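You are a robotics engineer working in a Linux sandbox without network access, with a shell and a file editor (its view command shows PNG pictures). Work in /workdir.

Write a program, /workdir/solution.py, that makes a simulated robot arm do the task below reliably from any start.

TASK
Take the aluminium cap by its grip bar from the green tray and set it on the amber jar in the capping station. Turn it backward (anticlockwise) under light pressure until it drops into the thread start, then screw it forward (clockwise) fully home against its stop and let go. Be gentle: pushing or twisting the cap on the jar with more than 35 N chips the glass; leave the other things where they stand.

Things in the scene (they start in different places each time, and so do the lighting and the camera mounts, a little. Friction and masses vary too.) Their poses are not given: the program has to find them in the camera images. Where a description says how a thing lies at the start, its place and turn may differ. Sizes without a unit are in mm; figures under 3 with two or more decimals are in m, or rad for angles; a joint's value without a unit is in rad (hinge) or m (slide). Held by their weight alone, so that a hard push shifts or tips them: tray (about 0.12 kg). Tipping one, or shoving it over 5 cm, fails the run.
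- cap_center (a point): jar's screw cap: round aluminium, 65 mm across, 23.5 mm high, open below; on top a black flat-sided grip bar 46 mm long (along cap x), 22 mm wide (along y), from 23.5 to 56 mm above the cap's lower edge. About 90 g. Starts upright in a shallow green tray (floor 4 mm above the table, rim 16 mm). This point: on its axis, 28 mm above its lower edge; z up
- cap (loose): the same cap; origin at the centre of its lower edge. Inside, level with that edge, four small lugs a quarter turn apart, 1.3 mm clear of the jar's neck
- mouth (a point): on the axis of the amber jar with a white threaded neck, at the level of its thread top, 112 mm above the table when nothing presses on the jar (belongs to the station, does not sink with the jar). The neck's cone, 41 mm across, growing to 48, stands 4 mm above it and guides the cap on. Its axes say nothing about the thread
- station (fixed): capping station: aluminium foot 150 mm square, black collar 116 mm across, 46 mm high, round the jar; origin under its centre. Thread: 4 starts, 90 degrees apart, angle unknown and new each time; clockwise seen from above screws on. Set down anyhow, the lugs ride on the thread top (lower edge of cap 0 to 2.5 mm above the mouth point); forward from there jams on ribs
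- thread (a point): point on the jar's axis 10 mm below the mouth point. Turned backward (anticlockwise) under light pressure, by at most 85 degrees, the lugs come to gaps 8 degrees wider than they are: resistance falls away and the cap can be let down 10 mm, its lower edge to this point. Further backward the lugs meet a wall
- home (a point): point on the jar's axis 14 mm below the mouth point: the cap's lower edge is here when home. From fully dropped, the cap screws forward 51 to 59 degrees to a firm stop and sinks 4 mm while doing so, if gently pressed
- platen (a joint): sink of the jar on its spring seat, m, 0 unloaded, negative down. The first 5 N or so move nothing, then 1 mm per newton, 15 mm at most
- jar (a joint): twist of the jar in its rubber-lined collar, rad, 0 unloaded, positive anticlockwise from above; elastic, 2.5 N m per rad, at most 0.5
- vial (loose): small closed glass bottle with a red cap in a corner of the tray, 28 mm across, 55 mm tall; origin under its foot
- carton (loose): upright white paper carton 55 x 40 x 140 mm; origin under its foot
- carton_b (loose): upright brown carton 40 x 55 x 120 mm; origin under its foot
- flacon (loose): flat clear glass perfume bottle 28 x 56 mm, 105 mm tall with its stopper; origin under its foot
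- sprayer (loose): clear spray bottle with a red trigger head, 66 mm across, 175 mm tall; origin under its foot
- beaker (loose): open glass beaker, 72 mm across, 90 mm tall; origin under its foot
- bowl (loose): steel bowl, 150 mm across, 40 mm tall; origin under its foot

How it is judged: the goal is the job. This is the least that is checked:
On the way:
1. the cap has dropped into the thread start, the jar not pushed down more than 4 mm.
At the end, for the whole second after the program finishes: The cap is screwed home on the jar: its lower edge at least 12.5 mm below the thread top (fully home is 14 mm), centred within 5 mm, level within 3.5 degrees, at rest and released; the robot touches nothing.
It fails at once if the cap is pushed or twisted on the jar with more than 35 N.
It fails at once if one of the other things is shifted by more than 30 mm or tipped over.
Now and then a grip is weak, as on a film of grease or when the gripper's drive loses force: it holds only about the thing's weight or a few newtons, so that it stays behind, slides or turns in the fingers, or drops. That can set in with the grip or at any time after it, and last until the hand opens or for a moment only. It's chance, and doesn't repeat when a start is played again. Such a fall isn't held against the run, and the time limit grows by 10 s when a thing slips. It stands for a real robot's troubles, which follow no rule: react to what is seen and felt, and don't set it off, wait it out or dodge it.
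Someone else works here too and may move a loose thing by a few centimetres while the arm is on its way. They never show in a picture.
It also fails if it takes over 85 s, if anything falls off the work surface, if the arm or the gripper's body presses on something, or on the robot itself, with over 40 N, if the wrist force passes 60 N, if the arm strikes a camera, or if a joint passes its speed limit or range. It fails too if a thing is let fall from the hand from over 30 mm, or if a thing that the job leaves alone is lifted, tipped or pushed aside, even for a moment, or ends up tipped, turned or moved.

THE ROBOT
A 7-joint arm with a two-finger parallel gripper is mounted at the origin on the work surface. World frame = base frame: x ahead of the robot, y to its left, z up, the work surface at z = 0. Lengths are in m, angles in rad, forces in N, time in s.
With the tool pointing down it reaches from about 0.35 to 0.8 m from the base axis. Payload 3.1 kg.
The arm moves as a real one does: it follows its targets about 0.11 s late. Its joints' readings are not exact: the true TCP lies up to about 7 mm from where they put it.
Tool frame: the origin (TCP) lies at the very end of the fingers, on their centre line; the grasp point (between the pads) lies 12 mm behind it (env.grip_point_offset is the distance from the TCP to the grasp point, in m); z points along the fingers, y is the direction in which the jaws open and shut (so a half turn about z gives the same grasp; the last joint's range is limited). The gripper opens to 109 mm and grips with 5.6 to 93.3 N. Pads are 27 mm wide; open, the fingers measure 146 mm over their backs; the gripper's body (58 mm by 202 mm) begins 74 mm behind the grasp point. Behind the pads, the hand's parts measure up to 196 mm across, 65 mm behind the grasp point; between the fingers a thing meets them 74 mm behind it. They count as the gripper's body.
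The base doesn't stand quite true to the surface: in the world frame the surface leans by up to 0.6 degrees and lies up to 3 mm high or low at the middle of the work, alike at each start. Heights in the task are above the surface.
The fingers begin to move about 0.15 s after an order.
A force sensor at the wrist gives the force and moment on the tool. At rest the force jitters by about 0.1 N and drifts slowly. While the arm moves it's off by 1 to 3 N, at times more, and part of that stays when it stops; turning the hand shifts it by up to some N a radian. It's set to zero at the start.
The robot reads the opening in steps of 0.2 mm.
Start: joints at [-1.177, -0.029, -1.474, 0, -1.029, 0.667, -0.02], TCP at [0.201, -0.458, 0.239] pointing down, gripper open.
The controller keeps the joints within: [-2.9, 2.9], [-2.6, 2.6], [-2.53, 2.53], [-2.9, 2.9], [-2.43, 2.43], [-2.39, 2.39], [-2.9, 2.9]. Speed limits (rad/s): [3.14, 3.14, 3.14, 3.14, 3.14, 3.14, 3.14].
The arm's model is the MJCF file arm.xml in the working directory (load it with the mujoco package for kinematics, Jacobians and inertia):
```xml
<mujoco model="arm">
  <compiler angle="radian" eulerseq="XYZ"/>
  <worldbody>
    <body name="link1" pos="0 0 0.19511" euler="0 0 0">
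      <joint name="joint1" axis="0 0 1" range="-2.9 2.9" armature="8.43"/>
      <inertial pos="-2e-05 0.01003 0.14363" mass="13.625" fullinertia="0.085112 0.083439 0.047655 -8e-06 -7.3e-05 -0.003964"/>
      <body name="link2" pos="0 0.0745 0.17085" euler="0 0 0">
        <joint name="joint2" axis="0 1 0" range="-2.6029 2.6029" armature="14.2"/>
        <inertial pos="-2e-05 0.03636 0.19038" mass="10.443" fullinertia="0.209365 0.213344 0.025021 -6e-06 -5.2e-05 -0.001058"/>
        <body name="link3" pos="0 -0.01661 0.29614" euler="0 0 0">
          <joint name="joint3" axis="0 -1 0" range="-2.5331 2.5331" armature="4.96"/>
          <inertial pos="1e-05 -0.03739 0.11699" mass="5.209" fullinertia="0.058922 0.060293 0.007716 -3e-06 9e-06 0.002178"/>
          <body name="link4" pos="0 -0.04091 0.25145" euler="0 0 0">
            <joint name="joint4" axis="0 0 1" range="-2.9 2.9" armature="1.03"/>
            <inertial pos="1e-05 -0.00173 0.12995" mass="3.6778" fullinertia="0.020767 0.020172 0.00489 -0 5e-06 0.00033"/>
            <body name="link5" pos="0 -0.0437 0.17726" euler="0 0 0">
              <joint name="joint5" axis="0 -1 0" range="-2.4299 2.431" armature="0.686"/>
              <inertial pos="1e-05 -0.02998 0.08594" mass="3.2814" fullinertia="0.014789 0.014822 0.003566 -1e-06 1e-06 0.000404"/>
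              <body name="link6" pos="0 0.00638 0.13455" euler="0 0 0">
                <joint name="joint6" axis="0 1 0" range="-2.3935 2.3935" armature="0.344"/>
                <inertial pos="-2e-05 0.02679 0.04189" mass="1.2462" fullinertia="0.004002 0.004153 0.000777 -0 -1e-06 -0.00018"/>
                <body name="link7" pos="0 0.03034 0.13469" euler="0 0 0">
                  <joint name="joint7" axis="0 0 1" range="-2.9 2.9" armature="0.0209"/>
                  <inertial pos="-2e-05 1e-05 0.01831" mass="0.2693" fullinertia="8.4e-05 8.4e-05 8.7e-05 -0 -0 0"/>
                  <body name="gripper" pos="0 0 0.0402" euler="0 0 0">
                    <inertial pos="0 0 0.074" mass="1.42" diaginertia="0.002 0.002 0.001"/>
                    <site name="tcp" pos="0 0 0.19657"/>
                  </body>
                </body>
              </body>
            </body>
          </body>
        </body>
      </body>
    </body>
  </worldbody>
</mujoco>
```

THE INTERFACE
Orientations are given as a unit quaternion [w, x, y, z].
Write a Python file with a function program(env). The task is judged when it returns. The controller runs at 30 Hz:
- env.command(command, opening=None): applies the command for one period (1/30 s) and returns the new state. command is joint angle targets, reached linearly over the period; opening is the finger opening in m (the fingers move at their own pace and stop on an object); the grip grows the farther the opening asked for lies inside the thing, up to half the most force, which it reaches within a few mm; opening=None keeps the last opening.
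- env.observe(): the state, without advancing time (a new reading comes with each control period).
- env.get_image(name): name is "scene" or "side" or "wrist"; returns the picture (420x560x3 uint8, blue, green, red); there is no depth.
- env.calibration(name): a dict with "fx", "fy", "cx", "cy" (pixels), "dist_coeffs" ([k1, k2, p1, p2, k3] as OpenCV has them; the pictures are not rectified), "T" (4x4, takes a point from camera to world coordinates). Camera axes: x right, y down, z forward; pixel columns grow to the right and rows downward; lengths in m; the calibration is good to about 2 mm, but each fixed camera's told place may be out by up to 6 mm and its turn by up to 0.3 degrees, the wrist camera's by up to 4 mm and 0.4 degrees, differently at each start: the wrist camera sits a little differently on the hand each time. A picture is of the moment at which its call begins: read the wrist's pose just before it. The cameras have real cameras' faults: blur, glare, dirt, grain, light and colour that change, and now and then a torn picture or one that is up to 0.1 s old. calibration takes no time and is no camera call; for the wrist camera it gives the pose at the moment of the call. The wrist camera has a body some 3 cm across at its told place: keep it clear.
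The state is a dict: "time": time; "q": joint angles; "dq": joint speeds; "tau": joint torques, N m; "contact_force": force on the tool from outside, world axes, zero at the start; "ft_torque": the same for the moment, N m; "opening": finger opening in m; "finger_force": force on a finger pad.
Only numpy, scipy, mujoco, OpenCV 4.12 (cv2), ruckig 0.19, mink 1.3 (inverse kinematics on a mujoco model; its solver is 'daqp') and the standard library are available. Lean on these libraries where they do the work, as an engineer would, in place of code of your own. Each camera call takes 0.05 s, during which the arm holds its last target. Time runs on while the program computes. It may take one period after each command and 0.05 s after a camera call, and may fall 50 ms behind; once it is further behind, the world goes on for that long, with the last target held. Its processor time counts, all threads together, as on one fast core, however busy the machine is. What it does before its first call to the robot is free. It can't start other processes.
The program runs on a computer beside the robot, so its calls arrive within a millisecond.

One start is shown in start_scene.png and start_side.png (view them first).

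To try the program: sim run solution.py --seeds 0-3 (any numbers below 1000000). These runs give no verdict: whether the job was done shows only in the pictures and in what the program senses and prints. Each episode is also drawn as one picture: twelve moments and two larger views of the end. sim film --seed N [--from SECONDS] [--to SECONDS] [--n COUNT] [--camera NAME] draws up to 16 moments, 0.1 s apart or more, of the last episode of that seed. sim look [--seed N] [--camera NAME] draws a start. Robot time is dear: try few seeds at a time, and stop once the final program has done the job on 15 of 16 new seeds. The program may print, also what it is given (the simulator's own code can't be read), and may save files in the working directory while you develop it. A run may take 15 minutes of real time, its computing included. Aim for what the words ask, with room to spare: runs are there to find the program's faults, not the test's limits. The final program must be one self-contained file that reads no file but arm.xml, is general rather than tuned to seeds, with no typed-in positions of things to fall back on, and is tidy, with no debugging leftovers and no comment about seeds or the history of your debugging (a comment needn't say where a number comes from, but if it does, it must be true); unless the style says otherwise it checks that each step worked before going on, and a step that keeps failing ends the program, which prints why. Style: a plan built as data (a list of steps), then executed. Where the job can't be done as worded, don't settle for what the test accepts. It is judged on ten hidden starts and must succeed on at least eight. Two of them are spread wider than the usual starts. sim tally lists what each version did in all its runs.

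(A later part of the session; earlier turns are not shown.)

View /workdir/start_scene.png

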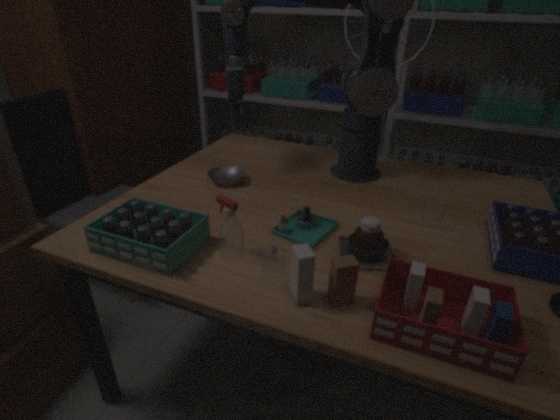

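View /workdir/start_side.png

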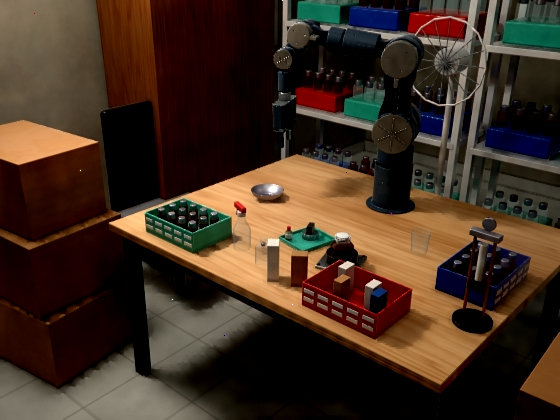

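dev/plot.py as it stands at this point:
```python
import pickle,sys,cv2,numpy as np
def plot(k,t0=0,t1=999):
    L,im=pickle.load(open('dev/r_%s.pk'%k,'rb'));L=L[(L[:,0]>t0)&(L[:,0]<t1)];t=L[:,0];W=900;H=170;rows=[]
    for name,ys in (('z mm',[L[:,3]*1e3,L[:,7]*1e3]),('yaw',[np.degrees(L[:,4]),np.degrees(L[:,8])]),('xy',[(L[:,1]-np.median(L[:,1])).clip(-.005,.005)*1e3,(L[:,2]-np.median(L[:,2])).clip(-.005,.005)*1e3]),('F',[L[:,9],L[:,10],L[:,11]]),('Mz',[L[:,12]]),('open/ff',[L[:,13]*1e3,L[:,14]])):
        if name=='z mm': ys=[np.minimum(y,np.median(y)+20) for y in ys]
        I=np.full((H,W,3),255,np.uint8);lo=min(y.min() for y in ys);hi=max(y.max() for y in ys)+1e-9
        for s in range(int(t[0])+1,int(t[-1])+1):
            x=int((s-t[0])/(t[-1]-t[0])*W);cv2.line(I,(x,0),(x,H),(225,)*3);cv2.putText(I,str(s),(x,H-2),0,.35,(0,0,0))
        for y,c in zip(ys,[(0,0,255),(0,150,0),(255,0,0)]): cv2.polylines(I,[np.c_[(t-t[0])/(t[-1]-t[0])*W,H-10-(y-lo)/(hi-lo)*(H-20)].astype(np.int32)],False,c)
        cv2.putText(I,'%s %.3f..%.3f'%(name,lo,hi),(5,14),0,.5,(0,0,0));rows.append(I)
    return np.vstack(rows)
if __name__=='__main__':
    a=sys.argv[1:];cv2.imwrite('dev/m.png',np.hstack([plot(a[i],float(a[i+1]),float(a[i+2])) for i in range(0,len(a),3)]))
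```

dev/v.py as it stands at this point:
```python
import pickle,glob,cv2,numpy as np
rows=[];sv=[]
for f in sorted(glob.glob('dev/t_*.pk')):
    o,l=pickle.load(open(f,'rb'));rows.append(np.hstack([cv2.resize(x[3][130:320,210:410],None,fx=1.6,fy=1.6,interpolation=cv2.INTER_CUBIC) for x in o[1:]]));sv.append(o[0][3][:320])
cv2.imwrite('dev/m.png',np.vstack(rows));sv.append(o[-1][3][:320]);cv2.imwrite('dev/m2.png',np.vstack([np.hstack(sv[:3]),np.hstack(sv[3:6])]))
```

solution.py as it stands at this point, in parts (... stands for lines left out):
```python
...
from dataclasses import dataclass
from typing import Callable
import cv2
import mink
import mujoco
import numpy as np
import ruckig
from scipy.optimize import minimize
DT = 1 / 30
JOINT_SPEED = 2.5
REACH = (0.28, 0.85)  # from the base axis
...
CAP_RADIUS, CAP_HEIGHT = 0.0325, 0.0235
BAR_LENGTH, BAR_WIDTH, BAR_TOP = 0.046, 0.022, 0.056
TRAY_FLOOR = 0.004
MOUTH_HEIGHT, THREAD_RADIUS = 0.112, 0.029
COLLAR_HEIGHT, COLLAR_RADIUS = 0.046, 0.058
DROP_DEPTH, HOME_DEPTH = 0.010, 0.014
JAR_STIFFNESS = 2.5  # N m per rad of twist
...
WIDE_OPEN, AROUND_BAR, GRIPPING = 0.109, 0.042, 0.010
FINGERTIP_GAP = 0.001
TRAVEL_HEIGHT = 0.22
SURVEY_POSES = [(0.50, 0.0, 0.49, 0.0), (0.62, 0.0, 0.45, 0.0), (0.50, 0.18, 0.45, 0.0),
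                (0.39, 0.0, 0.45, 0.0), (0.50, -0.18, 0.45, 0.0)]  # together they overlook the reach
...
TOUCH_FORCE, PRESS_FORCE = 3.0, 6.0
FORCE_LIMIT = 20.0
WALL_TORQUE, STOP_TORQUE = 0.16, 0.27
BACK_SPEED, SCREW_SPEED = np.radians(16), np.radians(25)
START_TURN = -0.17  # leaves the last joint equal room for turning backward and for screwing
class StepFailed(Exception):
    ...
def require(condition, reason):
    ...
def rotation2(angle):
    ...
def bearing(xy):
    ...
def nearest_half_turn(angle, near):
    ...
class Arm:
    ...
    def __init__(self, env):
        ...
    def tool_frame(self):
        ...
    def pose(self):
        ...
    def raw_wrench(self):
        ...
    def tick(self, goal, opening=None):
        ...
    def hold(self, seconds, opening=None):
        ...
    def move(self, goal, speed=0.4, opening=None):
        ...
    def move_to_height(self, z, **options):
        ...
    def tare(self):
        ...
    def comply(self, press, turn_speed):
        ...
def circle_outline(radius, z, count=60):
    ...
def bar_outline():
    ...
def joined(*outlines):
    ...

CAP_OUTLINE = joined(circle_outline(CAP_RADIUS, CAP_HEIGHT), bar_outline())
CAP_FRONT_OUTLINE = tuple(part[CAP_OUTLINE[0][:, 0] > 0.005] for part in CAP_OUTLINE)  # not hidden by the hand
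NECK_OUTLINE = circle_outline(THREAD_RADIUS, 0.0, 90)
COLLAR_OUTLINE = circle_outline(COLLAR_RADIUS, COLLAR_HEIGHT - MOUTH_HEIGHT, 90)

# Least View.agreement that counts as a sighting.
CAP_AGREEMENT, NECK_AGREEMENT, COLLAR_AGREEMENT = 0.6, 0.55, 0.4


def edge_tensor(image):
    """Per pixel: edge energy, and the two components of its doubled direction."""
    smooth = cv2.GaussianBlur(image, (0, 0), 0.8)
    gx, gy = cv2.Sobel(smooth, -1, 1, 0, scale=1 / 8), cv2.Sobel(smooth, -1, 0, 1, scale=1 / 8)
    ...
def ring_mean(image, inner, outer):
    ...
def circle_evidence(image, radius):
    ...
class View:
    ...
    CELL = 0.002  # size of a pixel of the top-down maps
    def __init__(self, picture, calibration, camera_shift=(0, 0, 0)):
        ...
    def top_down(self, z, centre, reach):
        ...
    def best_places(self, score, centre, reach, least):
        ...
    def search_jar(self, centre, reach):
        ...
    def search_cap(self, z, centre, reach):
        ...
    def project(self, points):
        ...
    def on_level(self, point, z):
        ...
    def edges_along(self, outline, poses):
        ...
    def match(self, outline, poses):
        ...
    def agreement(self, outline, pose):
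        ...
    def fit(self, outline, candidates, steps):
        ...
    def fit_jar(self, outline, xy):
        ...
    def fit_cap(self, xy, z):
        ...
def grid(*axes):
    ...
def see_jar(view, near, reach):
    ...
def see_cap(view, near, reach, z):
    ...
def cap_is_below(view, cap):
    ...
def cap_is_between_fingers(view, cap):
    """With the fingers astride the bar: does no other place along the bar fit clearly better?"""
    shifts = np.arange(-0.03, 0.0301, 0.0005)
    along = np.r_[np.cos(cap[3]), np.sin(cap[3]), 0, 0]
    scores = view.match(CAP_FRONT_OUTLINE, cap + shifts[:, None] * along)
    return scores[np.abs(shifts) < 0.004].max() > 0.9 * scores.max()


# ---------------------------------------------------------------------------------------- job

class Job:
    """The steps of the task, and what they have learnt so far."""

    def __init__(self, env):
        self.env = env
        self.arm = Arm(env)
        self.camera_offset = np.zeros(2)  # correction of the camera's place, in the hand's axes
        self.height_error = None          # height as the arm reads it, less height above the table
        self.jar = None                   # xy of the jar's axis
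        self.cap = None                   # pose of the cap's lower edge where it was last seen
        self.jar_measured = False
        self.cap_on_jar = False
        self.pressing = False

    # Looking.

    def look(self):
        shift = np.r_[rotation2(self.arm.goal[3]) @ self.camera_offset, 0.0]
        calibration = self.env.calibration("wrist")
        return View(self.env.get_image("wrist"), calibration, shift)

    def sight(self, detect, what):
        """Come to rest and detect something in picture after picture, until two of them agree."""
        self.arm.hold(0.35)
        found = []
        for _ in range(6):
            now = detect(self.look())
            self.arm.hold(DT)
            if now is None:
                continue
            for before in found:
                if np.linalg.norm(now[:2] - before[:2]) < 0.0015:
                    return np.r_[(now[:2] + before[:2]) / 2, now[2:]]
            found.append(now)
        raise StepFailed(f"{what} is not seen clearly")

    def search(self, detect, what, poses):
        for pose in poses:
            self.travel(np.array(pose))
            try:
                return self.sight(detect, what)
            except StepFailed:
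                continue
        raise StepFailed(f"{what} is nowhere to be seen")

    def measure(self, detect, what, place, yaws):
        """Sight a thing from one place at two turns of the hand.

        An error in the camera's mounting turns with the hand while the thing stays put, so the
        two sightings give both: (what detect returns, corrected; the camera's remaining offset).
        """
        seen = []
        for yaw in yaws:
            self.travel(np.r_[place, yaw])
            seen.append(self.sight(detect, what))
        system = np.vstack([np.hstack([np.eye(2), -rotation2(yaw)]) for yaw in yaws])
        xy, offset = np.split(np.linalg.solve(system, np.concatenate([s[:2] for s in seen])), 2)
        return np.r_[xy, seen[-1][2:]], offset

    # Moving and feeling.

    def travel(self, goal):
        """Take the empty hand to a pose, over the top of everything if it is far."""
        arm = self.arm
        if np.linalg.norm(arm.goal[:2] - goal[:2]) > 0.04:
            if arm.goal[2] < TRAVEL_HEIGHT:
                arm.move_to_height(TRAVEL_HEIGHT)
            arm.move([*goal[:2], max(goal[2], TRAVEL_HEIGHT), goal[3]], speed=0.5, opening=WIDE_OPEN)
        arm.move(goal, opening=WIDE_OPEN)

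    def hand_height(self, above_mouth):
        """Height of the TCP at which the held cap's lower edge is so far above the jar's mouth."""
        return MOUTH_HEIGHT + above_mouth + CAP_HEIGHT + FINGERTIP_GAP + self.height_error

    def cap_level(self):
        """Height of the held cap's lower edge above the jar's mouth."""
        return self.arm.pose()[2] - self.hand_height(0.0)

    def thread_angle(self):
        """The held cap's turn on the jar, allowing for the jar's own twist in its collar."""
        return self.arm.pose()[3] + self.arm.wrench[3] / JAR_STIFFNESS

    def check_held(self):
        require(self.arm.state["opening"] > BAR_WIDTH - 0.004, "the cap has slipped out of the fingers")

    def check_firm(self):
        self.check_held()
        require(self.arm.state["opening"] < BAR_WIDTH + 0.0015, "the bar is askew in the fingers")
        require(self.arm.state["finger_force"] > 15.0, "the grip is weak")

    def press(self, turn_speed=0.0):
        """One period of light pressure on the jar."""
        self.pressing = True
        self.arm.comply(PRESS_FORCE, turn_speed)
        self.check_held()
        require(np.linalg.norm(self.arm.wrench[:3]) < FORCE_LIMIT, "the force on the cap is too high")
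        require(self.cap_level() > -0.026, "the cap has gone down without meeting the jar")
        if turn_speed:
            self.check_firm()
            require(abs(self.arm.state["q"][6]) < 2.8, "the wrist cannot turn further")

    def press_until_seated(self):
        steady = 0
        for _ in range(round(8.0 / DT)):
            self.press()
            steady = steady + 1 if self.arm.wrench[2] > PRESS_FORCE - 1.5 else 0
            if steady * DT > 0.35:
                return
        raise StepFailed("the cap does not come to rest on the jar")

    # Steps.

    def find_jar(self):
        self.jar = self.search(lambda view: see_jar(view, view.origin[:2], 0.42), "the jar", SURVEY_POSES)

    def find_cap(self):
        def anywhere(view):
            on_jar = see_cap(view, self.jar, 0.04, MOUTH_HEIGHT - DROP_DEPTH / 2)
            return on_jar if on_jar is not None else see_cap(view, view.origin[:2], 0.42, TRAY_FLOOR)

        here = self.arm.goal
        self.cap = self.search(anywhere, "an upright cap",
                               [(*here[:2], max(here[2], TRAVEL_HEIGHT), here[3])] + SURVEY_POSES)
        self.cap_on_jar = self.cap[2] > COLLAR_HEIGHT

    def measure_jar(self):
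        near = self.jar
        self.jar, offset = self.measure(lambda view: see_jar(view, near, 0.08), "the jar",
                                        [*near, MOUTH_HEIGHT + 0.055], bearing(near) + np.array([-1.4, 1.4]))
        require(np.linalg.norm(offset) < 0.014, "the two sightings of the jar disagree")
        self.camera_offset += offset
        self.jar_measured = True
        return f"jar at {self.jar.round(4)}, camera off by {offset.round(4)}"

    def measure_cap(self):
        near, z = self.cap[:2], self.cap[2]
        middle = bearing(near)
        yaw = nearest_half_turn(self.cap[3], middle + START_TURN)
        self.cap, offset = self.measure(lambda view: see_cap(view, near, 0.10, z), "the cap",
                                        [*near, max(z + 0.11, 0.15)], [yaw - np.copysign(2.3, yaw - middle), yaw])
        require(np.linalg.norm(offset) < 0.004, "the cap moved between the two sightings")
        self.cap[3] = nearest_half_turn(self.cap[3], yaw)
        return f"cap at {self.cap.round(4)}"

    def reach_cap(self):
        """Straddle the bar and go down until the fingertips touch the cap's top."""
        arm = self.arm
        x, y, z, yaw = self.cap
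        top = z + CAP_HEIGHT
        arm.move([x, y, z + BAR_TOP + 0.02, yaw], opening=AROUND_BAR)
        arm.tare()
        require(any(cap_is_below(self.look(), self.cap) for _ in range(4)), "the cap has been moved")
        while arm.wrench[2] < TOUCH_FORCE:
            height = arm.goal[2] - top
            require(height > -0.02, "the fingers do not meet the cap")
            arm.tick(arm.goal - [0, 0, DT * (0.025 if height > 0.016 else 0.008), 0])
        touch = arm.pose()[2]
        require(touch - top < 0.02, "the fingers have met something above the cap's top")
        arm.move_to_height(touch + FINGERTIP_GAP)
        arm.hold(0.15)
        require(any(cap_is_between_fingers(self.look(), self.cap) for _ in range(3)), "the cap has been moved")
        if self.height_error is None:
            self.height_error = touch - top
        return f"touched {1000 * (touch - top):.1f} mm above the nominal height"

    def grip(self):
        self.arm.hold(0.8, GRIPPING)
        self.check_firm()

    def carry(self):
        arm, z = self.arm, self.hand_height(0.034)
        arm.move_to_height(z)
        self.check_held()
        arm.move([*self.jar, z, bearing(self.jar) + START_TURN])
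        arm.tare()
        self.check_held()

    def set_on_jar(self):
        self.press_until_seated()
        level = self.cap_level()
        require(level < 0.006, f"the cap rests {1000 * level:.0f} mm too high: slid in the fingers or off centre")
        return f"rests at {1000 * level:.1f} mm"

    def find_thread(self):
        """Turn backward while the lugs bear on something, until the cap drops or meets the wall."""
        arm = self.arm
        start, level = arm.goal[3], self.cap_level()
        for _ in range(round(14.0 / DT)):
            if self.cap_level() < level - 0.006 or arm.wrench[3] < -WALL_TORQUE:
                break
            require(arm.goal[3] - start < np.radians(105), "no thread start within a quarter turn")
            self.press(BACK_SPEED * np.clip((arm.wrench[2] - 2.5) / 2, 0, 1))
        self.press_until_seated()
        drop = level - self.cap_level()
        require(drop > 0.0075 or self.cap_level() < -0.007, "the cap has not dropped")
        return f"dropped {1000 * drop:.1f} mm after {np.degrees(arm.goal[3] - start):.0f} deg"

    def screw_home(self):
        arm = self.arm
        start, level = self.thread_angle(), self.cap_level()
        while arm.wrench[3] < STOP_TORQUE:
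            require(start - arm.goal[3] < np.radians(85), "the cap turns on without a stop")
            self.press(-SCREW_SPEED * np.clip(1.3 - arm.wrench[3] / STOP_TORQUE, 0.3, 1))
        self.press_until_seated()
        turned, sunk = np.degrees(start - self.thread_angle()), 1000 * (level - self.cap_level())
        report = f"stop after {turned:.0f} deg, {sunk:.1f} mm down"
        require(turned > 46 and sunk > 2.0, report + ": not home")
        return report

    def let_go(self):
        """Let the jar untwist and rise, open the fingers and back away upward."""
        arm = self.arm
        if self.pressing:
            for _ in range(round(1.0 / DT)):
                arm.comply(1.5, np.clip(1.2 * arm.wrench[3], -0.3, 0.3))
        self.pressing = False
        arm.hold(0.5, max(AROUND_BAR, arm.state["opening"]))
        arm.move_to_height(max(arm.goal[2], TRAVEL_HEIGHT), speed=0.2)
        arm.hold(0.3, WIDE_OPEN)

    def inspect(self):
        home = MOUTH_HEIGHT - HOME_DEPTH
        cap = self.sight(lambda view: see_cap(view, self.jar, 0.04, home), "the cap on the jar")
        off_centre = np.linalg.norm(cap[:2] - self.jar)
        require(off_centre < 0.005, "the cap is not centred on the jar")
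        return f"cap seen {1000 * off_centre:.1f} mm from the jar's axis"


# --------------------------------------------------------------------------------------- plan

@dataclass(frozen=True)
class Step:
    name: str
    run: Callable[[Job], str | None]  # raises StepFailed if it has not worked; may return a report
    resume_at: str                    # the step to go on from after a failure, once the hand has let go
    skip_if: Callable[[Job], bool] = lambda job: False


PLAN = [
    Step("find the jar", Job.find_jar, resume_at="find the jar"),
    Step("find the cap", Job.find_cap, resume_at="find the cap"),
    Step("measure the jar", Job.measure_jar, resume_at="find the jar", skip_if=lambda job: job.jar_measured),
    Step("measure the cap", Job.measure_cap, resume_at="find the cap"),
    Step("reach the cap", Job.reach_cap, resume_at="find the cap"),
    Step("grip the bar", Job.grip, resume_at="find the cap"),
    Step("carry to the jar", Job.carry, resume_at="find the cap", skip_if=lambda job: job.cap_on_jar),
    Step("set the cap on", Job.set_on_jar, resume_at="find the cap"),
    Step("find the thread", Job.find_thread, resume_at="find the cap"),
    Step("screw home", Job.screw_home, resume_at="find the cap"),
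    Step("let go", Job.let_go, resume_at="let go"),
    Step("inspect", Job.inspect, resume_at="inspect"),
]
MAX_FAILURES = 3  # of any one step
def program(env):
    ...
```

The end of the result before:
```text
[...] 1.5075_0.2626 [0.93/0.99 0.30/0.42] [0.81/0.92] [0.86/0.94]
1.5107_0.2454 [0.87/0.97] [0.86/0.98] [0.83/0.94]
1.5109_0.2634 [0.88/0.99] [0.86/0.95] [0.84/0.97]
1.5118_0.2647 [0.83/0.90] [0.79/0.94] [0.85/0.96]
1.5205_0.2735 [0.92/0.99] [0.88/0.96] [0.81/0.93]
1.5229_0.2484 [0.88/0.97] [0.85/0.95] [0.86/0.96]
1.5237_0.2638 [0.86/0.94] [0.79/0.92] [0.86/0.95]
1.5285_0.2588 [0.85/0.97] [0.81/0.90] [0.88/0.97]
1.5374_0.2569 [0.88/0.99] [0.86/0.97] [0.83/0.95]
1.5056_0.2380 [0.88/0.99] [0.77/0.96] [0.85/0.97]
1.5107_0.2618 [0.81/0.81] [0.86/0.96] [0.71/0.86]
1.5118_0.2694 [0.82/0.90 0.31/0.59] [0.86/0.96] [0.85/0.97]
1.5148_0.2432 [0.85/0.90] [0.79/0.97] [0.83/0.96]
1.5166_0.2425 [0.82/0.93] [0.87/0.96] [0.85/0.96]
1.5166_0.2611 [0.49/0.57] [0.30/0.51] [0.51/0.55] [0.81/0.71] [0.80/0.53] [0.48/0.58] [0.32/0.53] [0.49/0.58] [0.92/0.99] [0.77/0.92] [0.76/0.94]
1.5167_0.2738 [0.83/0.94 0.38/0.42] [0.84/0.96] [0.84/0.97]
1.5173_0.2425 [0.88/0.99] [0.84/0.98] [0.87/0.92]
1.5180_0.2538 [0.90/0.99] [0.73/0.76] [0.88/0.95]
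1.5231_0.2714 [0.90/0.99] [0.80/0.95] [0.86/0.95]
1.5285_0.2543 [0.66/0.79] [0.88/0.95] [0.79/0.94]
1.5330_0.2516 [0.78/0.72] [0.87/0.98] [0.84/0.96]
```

```bash
cd /workdir; sed -i 's/= 0.6, 0.55, 0.4$/= 0.6, 0.55, 0.62/' solution.py; mv dev/r_*.pk dev/old/
cat > dev/inj_base.txt <<'E'

import dataclasses
_S={'step':None,'t':0,'done':False,'weak':False}
def _wrapstep(st):
    def f(job):
        _S['step']=st.name;_S['t']=job.arm.state['time'];_S['job']=job
        if not _S['done']:
            if MODE=='offset' and st.name=='carry to the jar': job.jar=job.jar+[.003,-.0025];_S['done']=True;print('INJECT offset')
            if MODE=='moved' and st.name=='reach the cap': job.cap=job.cap+[.02,.015,0,0];_S['done']=True;print('INJECT moved')
            if MODE=='slid' and st.name=='grip the bar': job.arm.move_to_height(job.arm.goal[2]+.014);_S['done']=True;print('INJECT slid')
        return st.run(job)
    return dataclasses.replace(st,run=f)
PLAN=[_wrapstep(s) for s in PLAN]
_t2=Arm.tick
def _t3(s,g,o=None):
    w={'weakback':('find the thread',.7,.0216),'weakscrew':('screw home',1.5,.0216),'dropjar':('set the cap on',.2,.026)}.get(MODE)
    if w and not _S['done'] and _S['step']==w[0] and s.state['time']-_S['t']>w[1]: _S['done']=True;o=w[2];_S['n']=9;print('INJECT',MODE)
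    elif MODE=='dropjar' and _S.get('n',0)>0:
        _S['n']-=1
        if _S['n']==0:o=.01
    _t2(s,g,o)
Arm.tick=_t3
E
n=28; for m in offset moved slid weakback weakscrew dropjar; do (echo; echo "MODE='$m'"; cat dev/inj_base.txt) > dev/inj.txt; echo == $m; dev/go $n dev/inj.txt | grep -v -e ': done'  -e printed -e 'measure the jar' -e '^1 run'; n=$((n+1)); done
```

```text
== offset
seed 28: ran (54.45 s, 0.32 s of it while the program computed)
  peaks (forces smoothed over 0.04 s; joint_speed as a share of its limit): {'wrist_N': 9.46, 'joint_speed': 0.8}
    key 1.5012_0.2780
     13.4 s  measure the cap: cap at [ 0.527  -0.1947  0.004  -2.0258]
     18.1 s  reach the cap: touched 5.8 mm above the nominal height
    INJECT offset
     25.6 s  set the cap on: rests at 0.8 mm
     32.1 s  find the thread FAILED: no thread start within a quarter turn
     39.0 s  measure the cap: cap at [ 0.5697  0.1545  0.107  -1.2523]
     44.1 s  reach the cap: touched 0.7 mm above the nominal height
     44.9 s  carry to the jar: not needed
     45.6 s  set the cap on: rests at -12.6 mm
     46.6 s  find the thread: dropped 0.2 mm after 9 deg
     50.0 s  screw home: stop after 61 deg, 4.1 mm down
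     53.1 s  inspect: cap seen 4.7 mm from the jar's axis
    The cap is screwed home.
seed 28 drawn, picture: /workdir/pics/film_40_28.png
== moved
seed 29: ran (46.93 s, 0.53 s of it while the program computed)
  peaks (forces smoothed over 0.04 s; joint_speed as a share of its limit): {'wrist_N': 7.81, 'joint_speed': 0.8}
    key 1.5333_0.2461
     14.5 s  measure the cap: cap at [ 0.4814 -0.2992  0.004  -0.4596]
    INJECT moved
     15.8 s  reach the cap FAILED: the cap has been moved
     23.1 s  measure the cap: cap at [ 0.4816 -0.2992  0.004  -0.4262]
     27.6 s  reach the cap: touched 6.2 mm above the nominal height
     35.6 s  set the cap on: rests at -2.2 mm
     39.5 s  find the thread: dropped 10.0 mm after 39 deg
     42.5 s  screw home: stop after 55 deg, 4.2 mm down
     45.6 s  inspect: cap seen 0.1 mm from the jar's axis
    The cap is screwed home.
seed 29 drawn, picture: /workdir/pics/film_41_29.png
== slid
seed 30: ran (50.18 s, 0.38 s of it while the program computed)
  peaks (forces smoothed over 0.04 s; joint_speed as a share of its limit): {'wrist_N': 9.09, 'joint_speed': 0.81}
    key 1.5032_0.2465
     14.5 s  measure the cap: cap at [ 0.5532 -0.1205  0.004   0.001 ]
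     19.1 s  reach the cap: touched 5.7 mm above the nominal height
    INJECT slid
     25.6 s  set the cap on FAILED: the cap rests 15 mm too high: slid in the fingers or off centre
     33.3 s  measure the cap: cap at [0.4485 0.1398 0.107  0.1184]
     37.1 s  reach the cap: touched 11.1 mm above the nominal height
     37.9 s  carry to the jar: not needed
     38.6 s  set the cap on: rests at -1.5 mm
     42.7 s  find the thread: dropped 9.9 mm after 44 deg
     45.7 s  screw home: stop after 56 deg, 4.2 mm down
     48.9 s  inspect: cap seen 0.8 mm from the jar's axis
    The cap is screwed home.
seed 30 drawn, picture: /workdir/pics/film_42_30.png
== weakback
seed 31: ran (50.0 s, 0.67 s of it while the program computed)
  peaks (forces smoothed over 0.04 s; joint_speed as a share of its limit): {'wrist_N': 9.04, 'joint_speed': 0.8}
    key 1.5107_0.2475
     13.3 s  measure the cap: cap at [ 0.4655  0.0845  0.004  -0.9112]
     17.9 s  reach the cap: touched 5.9 mm above the nominal height
     25.5 s  set the cap on: rests at -1.8 mm
    INJECT weakback
     26.5 s  find the thread FAILED: the grip is weak
     34.5 s  measure the cap FAILED: the cap is not seen clearly
     41.0 s  measure the cap FAILED: the cap is not seen clearly
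     47.6 s  measure the cap FAILED: the cap is not seen clearly
    Giving up: 'measure the cap' failed 3 times; the last time, the cap is not seen clearly.
seed 31 drawn, picture: /workdir/pics/film_43_31.png
== weakscrew
seed 32: ran (37.35 s, 0.32 s of it while the program computed)
  peaks (forces smoothed over 0.04 s; joint_speed as a share of its limit): {'wrist_N': 8.14, 'joint_speed': 0.81}
    key 1.5330_0.2543
     13.4 s  measure the cap: cap at [ 0.5047  0.1453  0.004  -0.1412]
     18.0 s  reach the cap: touched 6.0 mm above the nominal height
     25.8 s  set the cap on: rests at -1.8 mm
     29.9 s  find the thread: dropped 9.9 mm after 43 deg
    INJECT weakscrew
     32.9 s  screw home: stop after 54 deg, 4.3 mm down
     36.0 s  inspect: cap seen 0.7 mm from the jar's axis
    The cap is screwed home.
seed 32 drawn, picture: /workdir/pics/film_44_32.png
== dropjar
seed 33: ran (69.71 s, 10.97 s of it while the program computed)
  peaks (forces smoothed over 0.04 s; joint_speed as a share of its limit): {'wrist_N': 7.46, 'joint_speed': 0.8}
    key 1.5206_0.2717
     13.3 s  measure the cap: cap at [ 0.5211  0.106   0.004  -0.2612]
     17.8 s  reach the cap: touched 5.9 mm above the nominal height
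    INJECT dropjar
     22.6 s  set the cap on FAILED: the cap rests 27 mm too high: slid in the fingers or off centre
     38.8 s  find the cap FAILED: an upright cap is nowhere to be seen
     53.2 s  find the cap FAILED: an upright cap is nowhere to be seen
     67.5 s  find the cap FAILED: an upright cap is nowhere to be seen
    Giving up: 'find the cap' failed 3 times; the last time, an upright cap is nowhere to be seen.
seed 33 drawn, picture: /workdir/pics/film_45_33.png
```

```bash
cd /workdir; python dev/plot.py 1.5012_0.2780 22.5 34 1.5206_0.2717 20 25; sim film --seed 33 --from 21 --to 26 --n 12 --camera wrist; cat > dev/t6.py <<'E'
import sys;sys.path.insert(0,'.')
from solution import *
import pickle,glob
np.set_printoptions(precision=3,suppress=True,linewidth=170)
L,im=pickle.load(open('dev/r_1.5107_0.2475.pk','rb'));last=-9;r=[]
for t,c,i,l in im:
    if t<26 or t>42:continue
    i=cv2.imdecode(i,1);v=View(i,c)
    print('%.1f'%t,l[1:5],[(p,*v.fit_cap(p,.107)) for p in v.search_cap(.107,l[1:3],.06)][:2])
    if t-last>.8:r.append(cv2.resize(i[110:320,190:430],None,fx=2,fy=2))
    last=t
cv2.imwrite('dev/m2.png',np.hstack(r[:4]))
E
python dev/t6.py | sed 's/array//g;s/np.float64//g'
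```

View /workdir/dev/m.png

View /workdir/dev/m2.png

```text
picture: /workdir/pics/part_0_33.png
29.4 [ 0.562 -0.175  0.22  -0.204] [(([ 0.564, -0.179]), ([ 0.561, -0.178,  0.112,  2.933]), (0.7806692217726028)), (([ 0.61 , -0.195]), ([ 0.605, -0.196,  0.11 ,  0.381]), (0.22145152335921608))]
29.5 [ 0.562 -0.175  0.22  -0.204] [(([ 0.564, -0.179]), ([ 0.561, -0.178,  0.112,  2.934]), (0.7512702170823389)), (([ 0.61 , -0.195]), ([ 0.605, -0.196,  0.108,  0.393]), (0.24212842561575848))]
31.7 [ 0.561 -0.175  0.217 -2.507] [(([ 0.561, -0.171]), ([ 0.559, -0.172,  0.117,  2.945]), (0.864790737113866)), (([ 0.563, -0.117]), ([ 0.56 , -0.119,  0.105,  2.173]), (0.2801210092824673))]
31.7 [ 0.561 -0.175  0.217 -2.507] [(([ 0.561, -0.171]), ([ 0.559, -0.173,  0.117,  2.931]), (0.8334095534691828)), (([ 0.563, -0.115]), ([ 0.558, -0.117,  0.106,  2.177]), (0.30386867899482195))]
34.0 [ 0.561 -0.175  0.217 -0.207] [(([ 0.563, -0.179]), ([ 0.561, -0.178,  0.112,  2.918]), (0.7712192171276548)), (([ 0.609, -0.195]), ([ 0.605, -0.196,  0.109,  0.387]), (0.2218351136413403))]
34.1 [ 0.561 -0.175  0.217 -0.207] [(([ 0.563, -0.179]), ([ 0.561, -0.178,  0.111,  2.925]), (0.7849645006459367)), (([ 0.609, -0.195]), ([ 0.605, -0.196,  0.11 ,  0.391]), (0.21326466020410761))]
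34.1 [ 0.561 -0.175  0.217 -0.207] [(([ 0.563, -0.179]), ([ 0.56 , -0.178,  0.109,  2.929]), (0.7738124589460103)), (([ 0.609, -0.195]), ([ 0.606, -0.196,  0.108,  0.349]), (0.22797290828871902))]
34.2 [ 0.561 -0.175  0.217 -0.207] [(([ 0.563, -0.179]), ([ 0.561, -0.178,  0.111,  2.915]), (0.7732660788829768)), (([ 0.609, -0.195]), ([ 0.605, -0.196,  0.108,  0.392]), (0.21290635277060987))]
34.3 [ 0.561 -0.175  0.217 -0.207] [(([ 0.563, -0.179]), ([ 0.561, -0.178,  0.111,  2.916]), (0.7750893157799804)), (([ 0.609, -0.195]), ([ 0.605, -0.196,  0.109,  0.393]), (0.22209175478749785))]
34.5 [ 0.561 -0.175  0.217 -0.207] [(([ 0.563, -0.179]), ([ 0.561, -0.179,  0.111,  2.925]), (0.7831651051634732)), (([ 0.609, -0.195]), ([ 0.606, -0.192,  0.107,  1.11 ]), (0.24472510282652205))]
35.9 [ 0.561 -0.175  0.22  -0.207] [(([ 0.563, -0.179]), ([ 0.561, -0.178,  0.11 ,  2.923]), (0.785066428162357)), (([ 0.609, -0.195]), ([ 0.606, -0.195,  0.111,  0.412]), (0.25501155579045404))]
36.0 [ 0.561 -0.175  0.22  -0.207] [(([ 0.563, -0.179]), ([ 0.561, -0.178,  0.112,  2.948]), (0.8007794020306335)), (([ 0.609, -0.195]), ([ 0.607, -0.196,  0.107,  0.365]), (0.2370811164983406))]
38.2 [ 0.561 -0.175  0.217 -2.526] [(([ 0.561, -0.173]), ([ 0.559, -0.172,  0.117,  2.946]), (0.8397471467734288)), (([ 0.563, -0.117]), ([ 0.561, -0.125,  0.114,  2.069]), (0.34027515894717375))]
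38.3 [ 0.561 -0.175  0.217 -2.526] [(([ 0.561, -0.173]), ([ 0.559, -0.172,  0.116,  2.952]), (0.848009703415979)), (([ 0.563, -0.117]), ([ 0.564, -0.122,  0.104,  2.165]), (0.2942664512600306))]
40.5 [ 0.561 -0.175  0.217 -0.226] [(([ 0.563, -0.179]), ([ 0.561, -0.178,  0.112,  2.938]), (0.7687325146248907)), (([ 0.609, -0.195]), ([ 0.604, -0.196,  0.11 ,  0.423]), (0.247506965312575))]
40.6 [ 0.561 -0.175  0.217 -0.226] [(([ 0.579, -0.177]), ([ 0.579, -0.177,  0.107,  2.164]), (0.45553647957438226)), (([ 0.609, -0.195]), ([ 0.605, -0.196,  0.11 ,  0.403]), (0.22668414226477068))]
40.7 [ 0.561 -0.175  0.217 -0.226] [(([ 0.579, -0.177]), ([ 0.579, -0.178,  0.11 ,  2.208]), (0.48116375728281524)), (([ 0.609, -0.195]), ([ 0.605, -0.196,  0.111,  0.403]), (0.2405436650050547))]
40.8 [ 0.561 -0.175  0.217 -0.226] [(([ 0.563, -0.179]), ([ 0.561, -0.178,  0.112,  2.927]), (0.76498672221914)), (([ 0.609, -0.195]), ([ 0.605, -0.196,  0.109,  0.41 ]), (0.2423500823024332))]
40.9 [ 0.561 -0.175  0.217 -0.226] [(([ 0.563, -0.179]), ([ 0.561, -0.178,  0.112,  2.936]), (0.7611895416248557)), (([ 0.609, -0.195]), ([ 0.605, -0.196,  0.108,  0.414]), (0.25289477898148044))]
41.0 [ 0.561 -0.175  0.217 -0.226] [(([ 0.579, -0.177]), ([ 0.579, -0.178,  0.107,  2.187]), (0.4614892283230949)), (([ 0.609, -0.195]), ([ 0.604, -0.196,  0.11 ,  0.442]), (0.25334641598425167))]
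```

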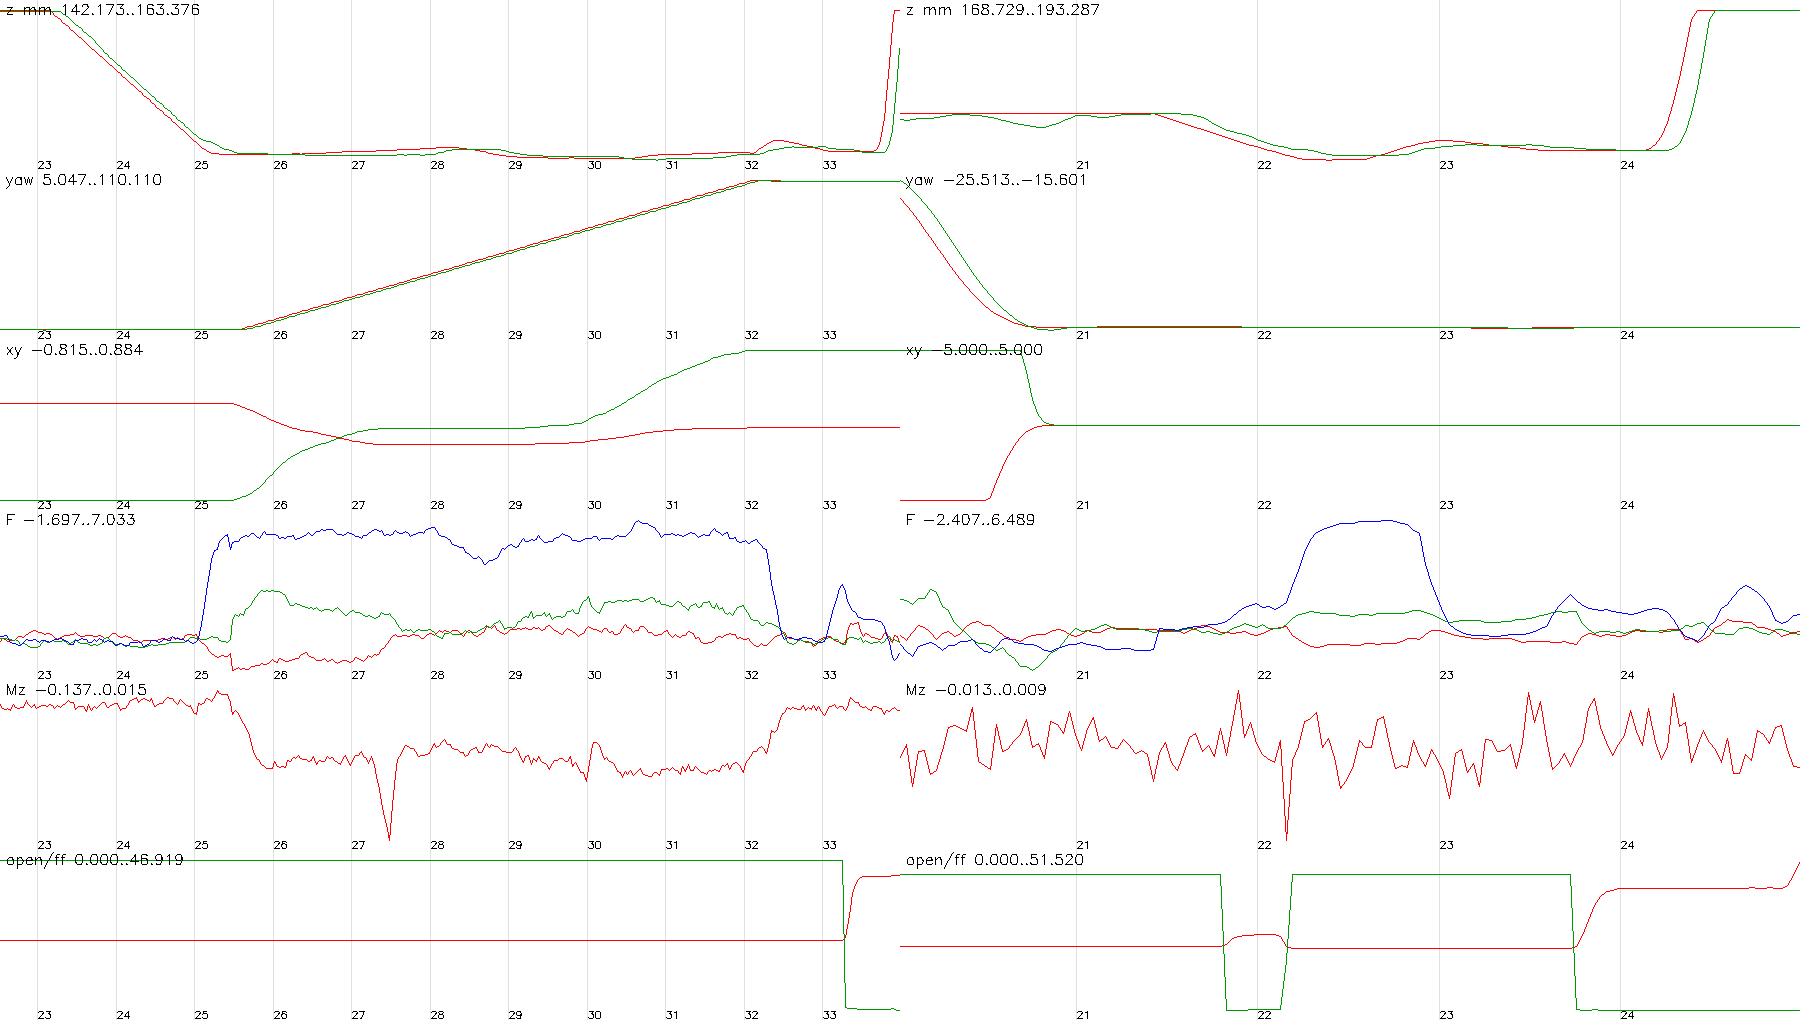

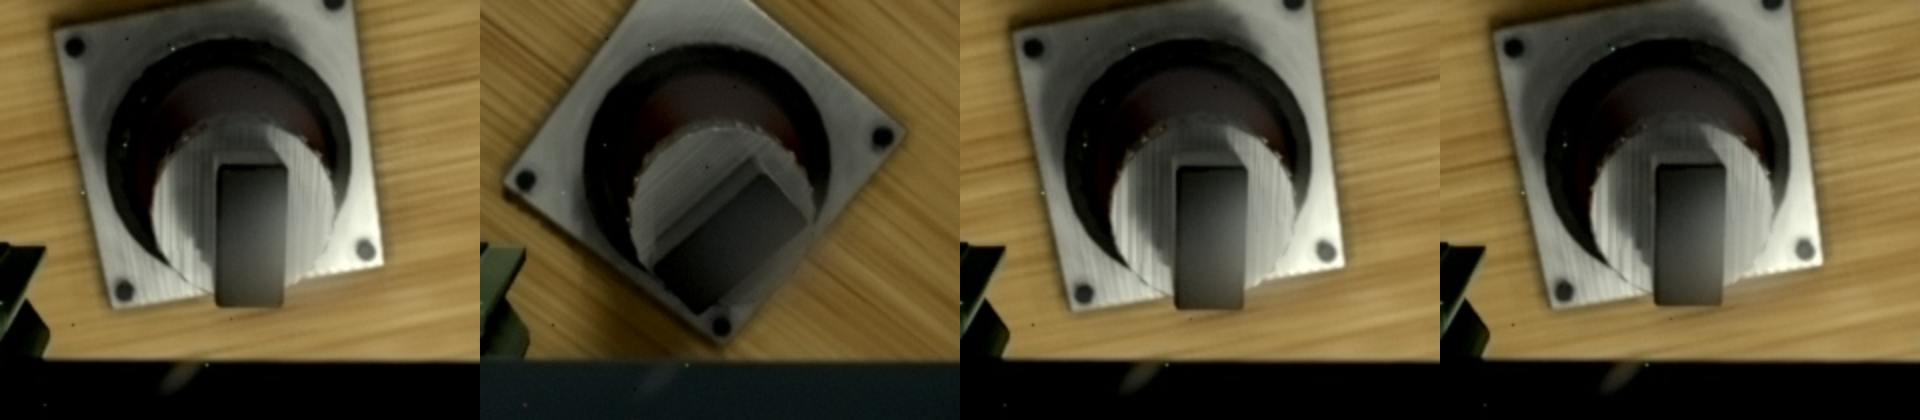

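View /workdir/pics/part_0_33.png

View /workdir/pics/film_45_33.png

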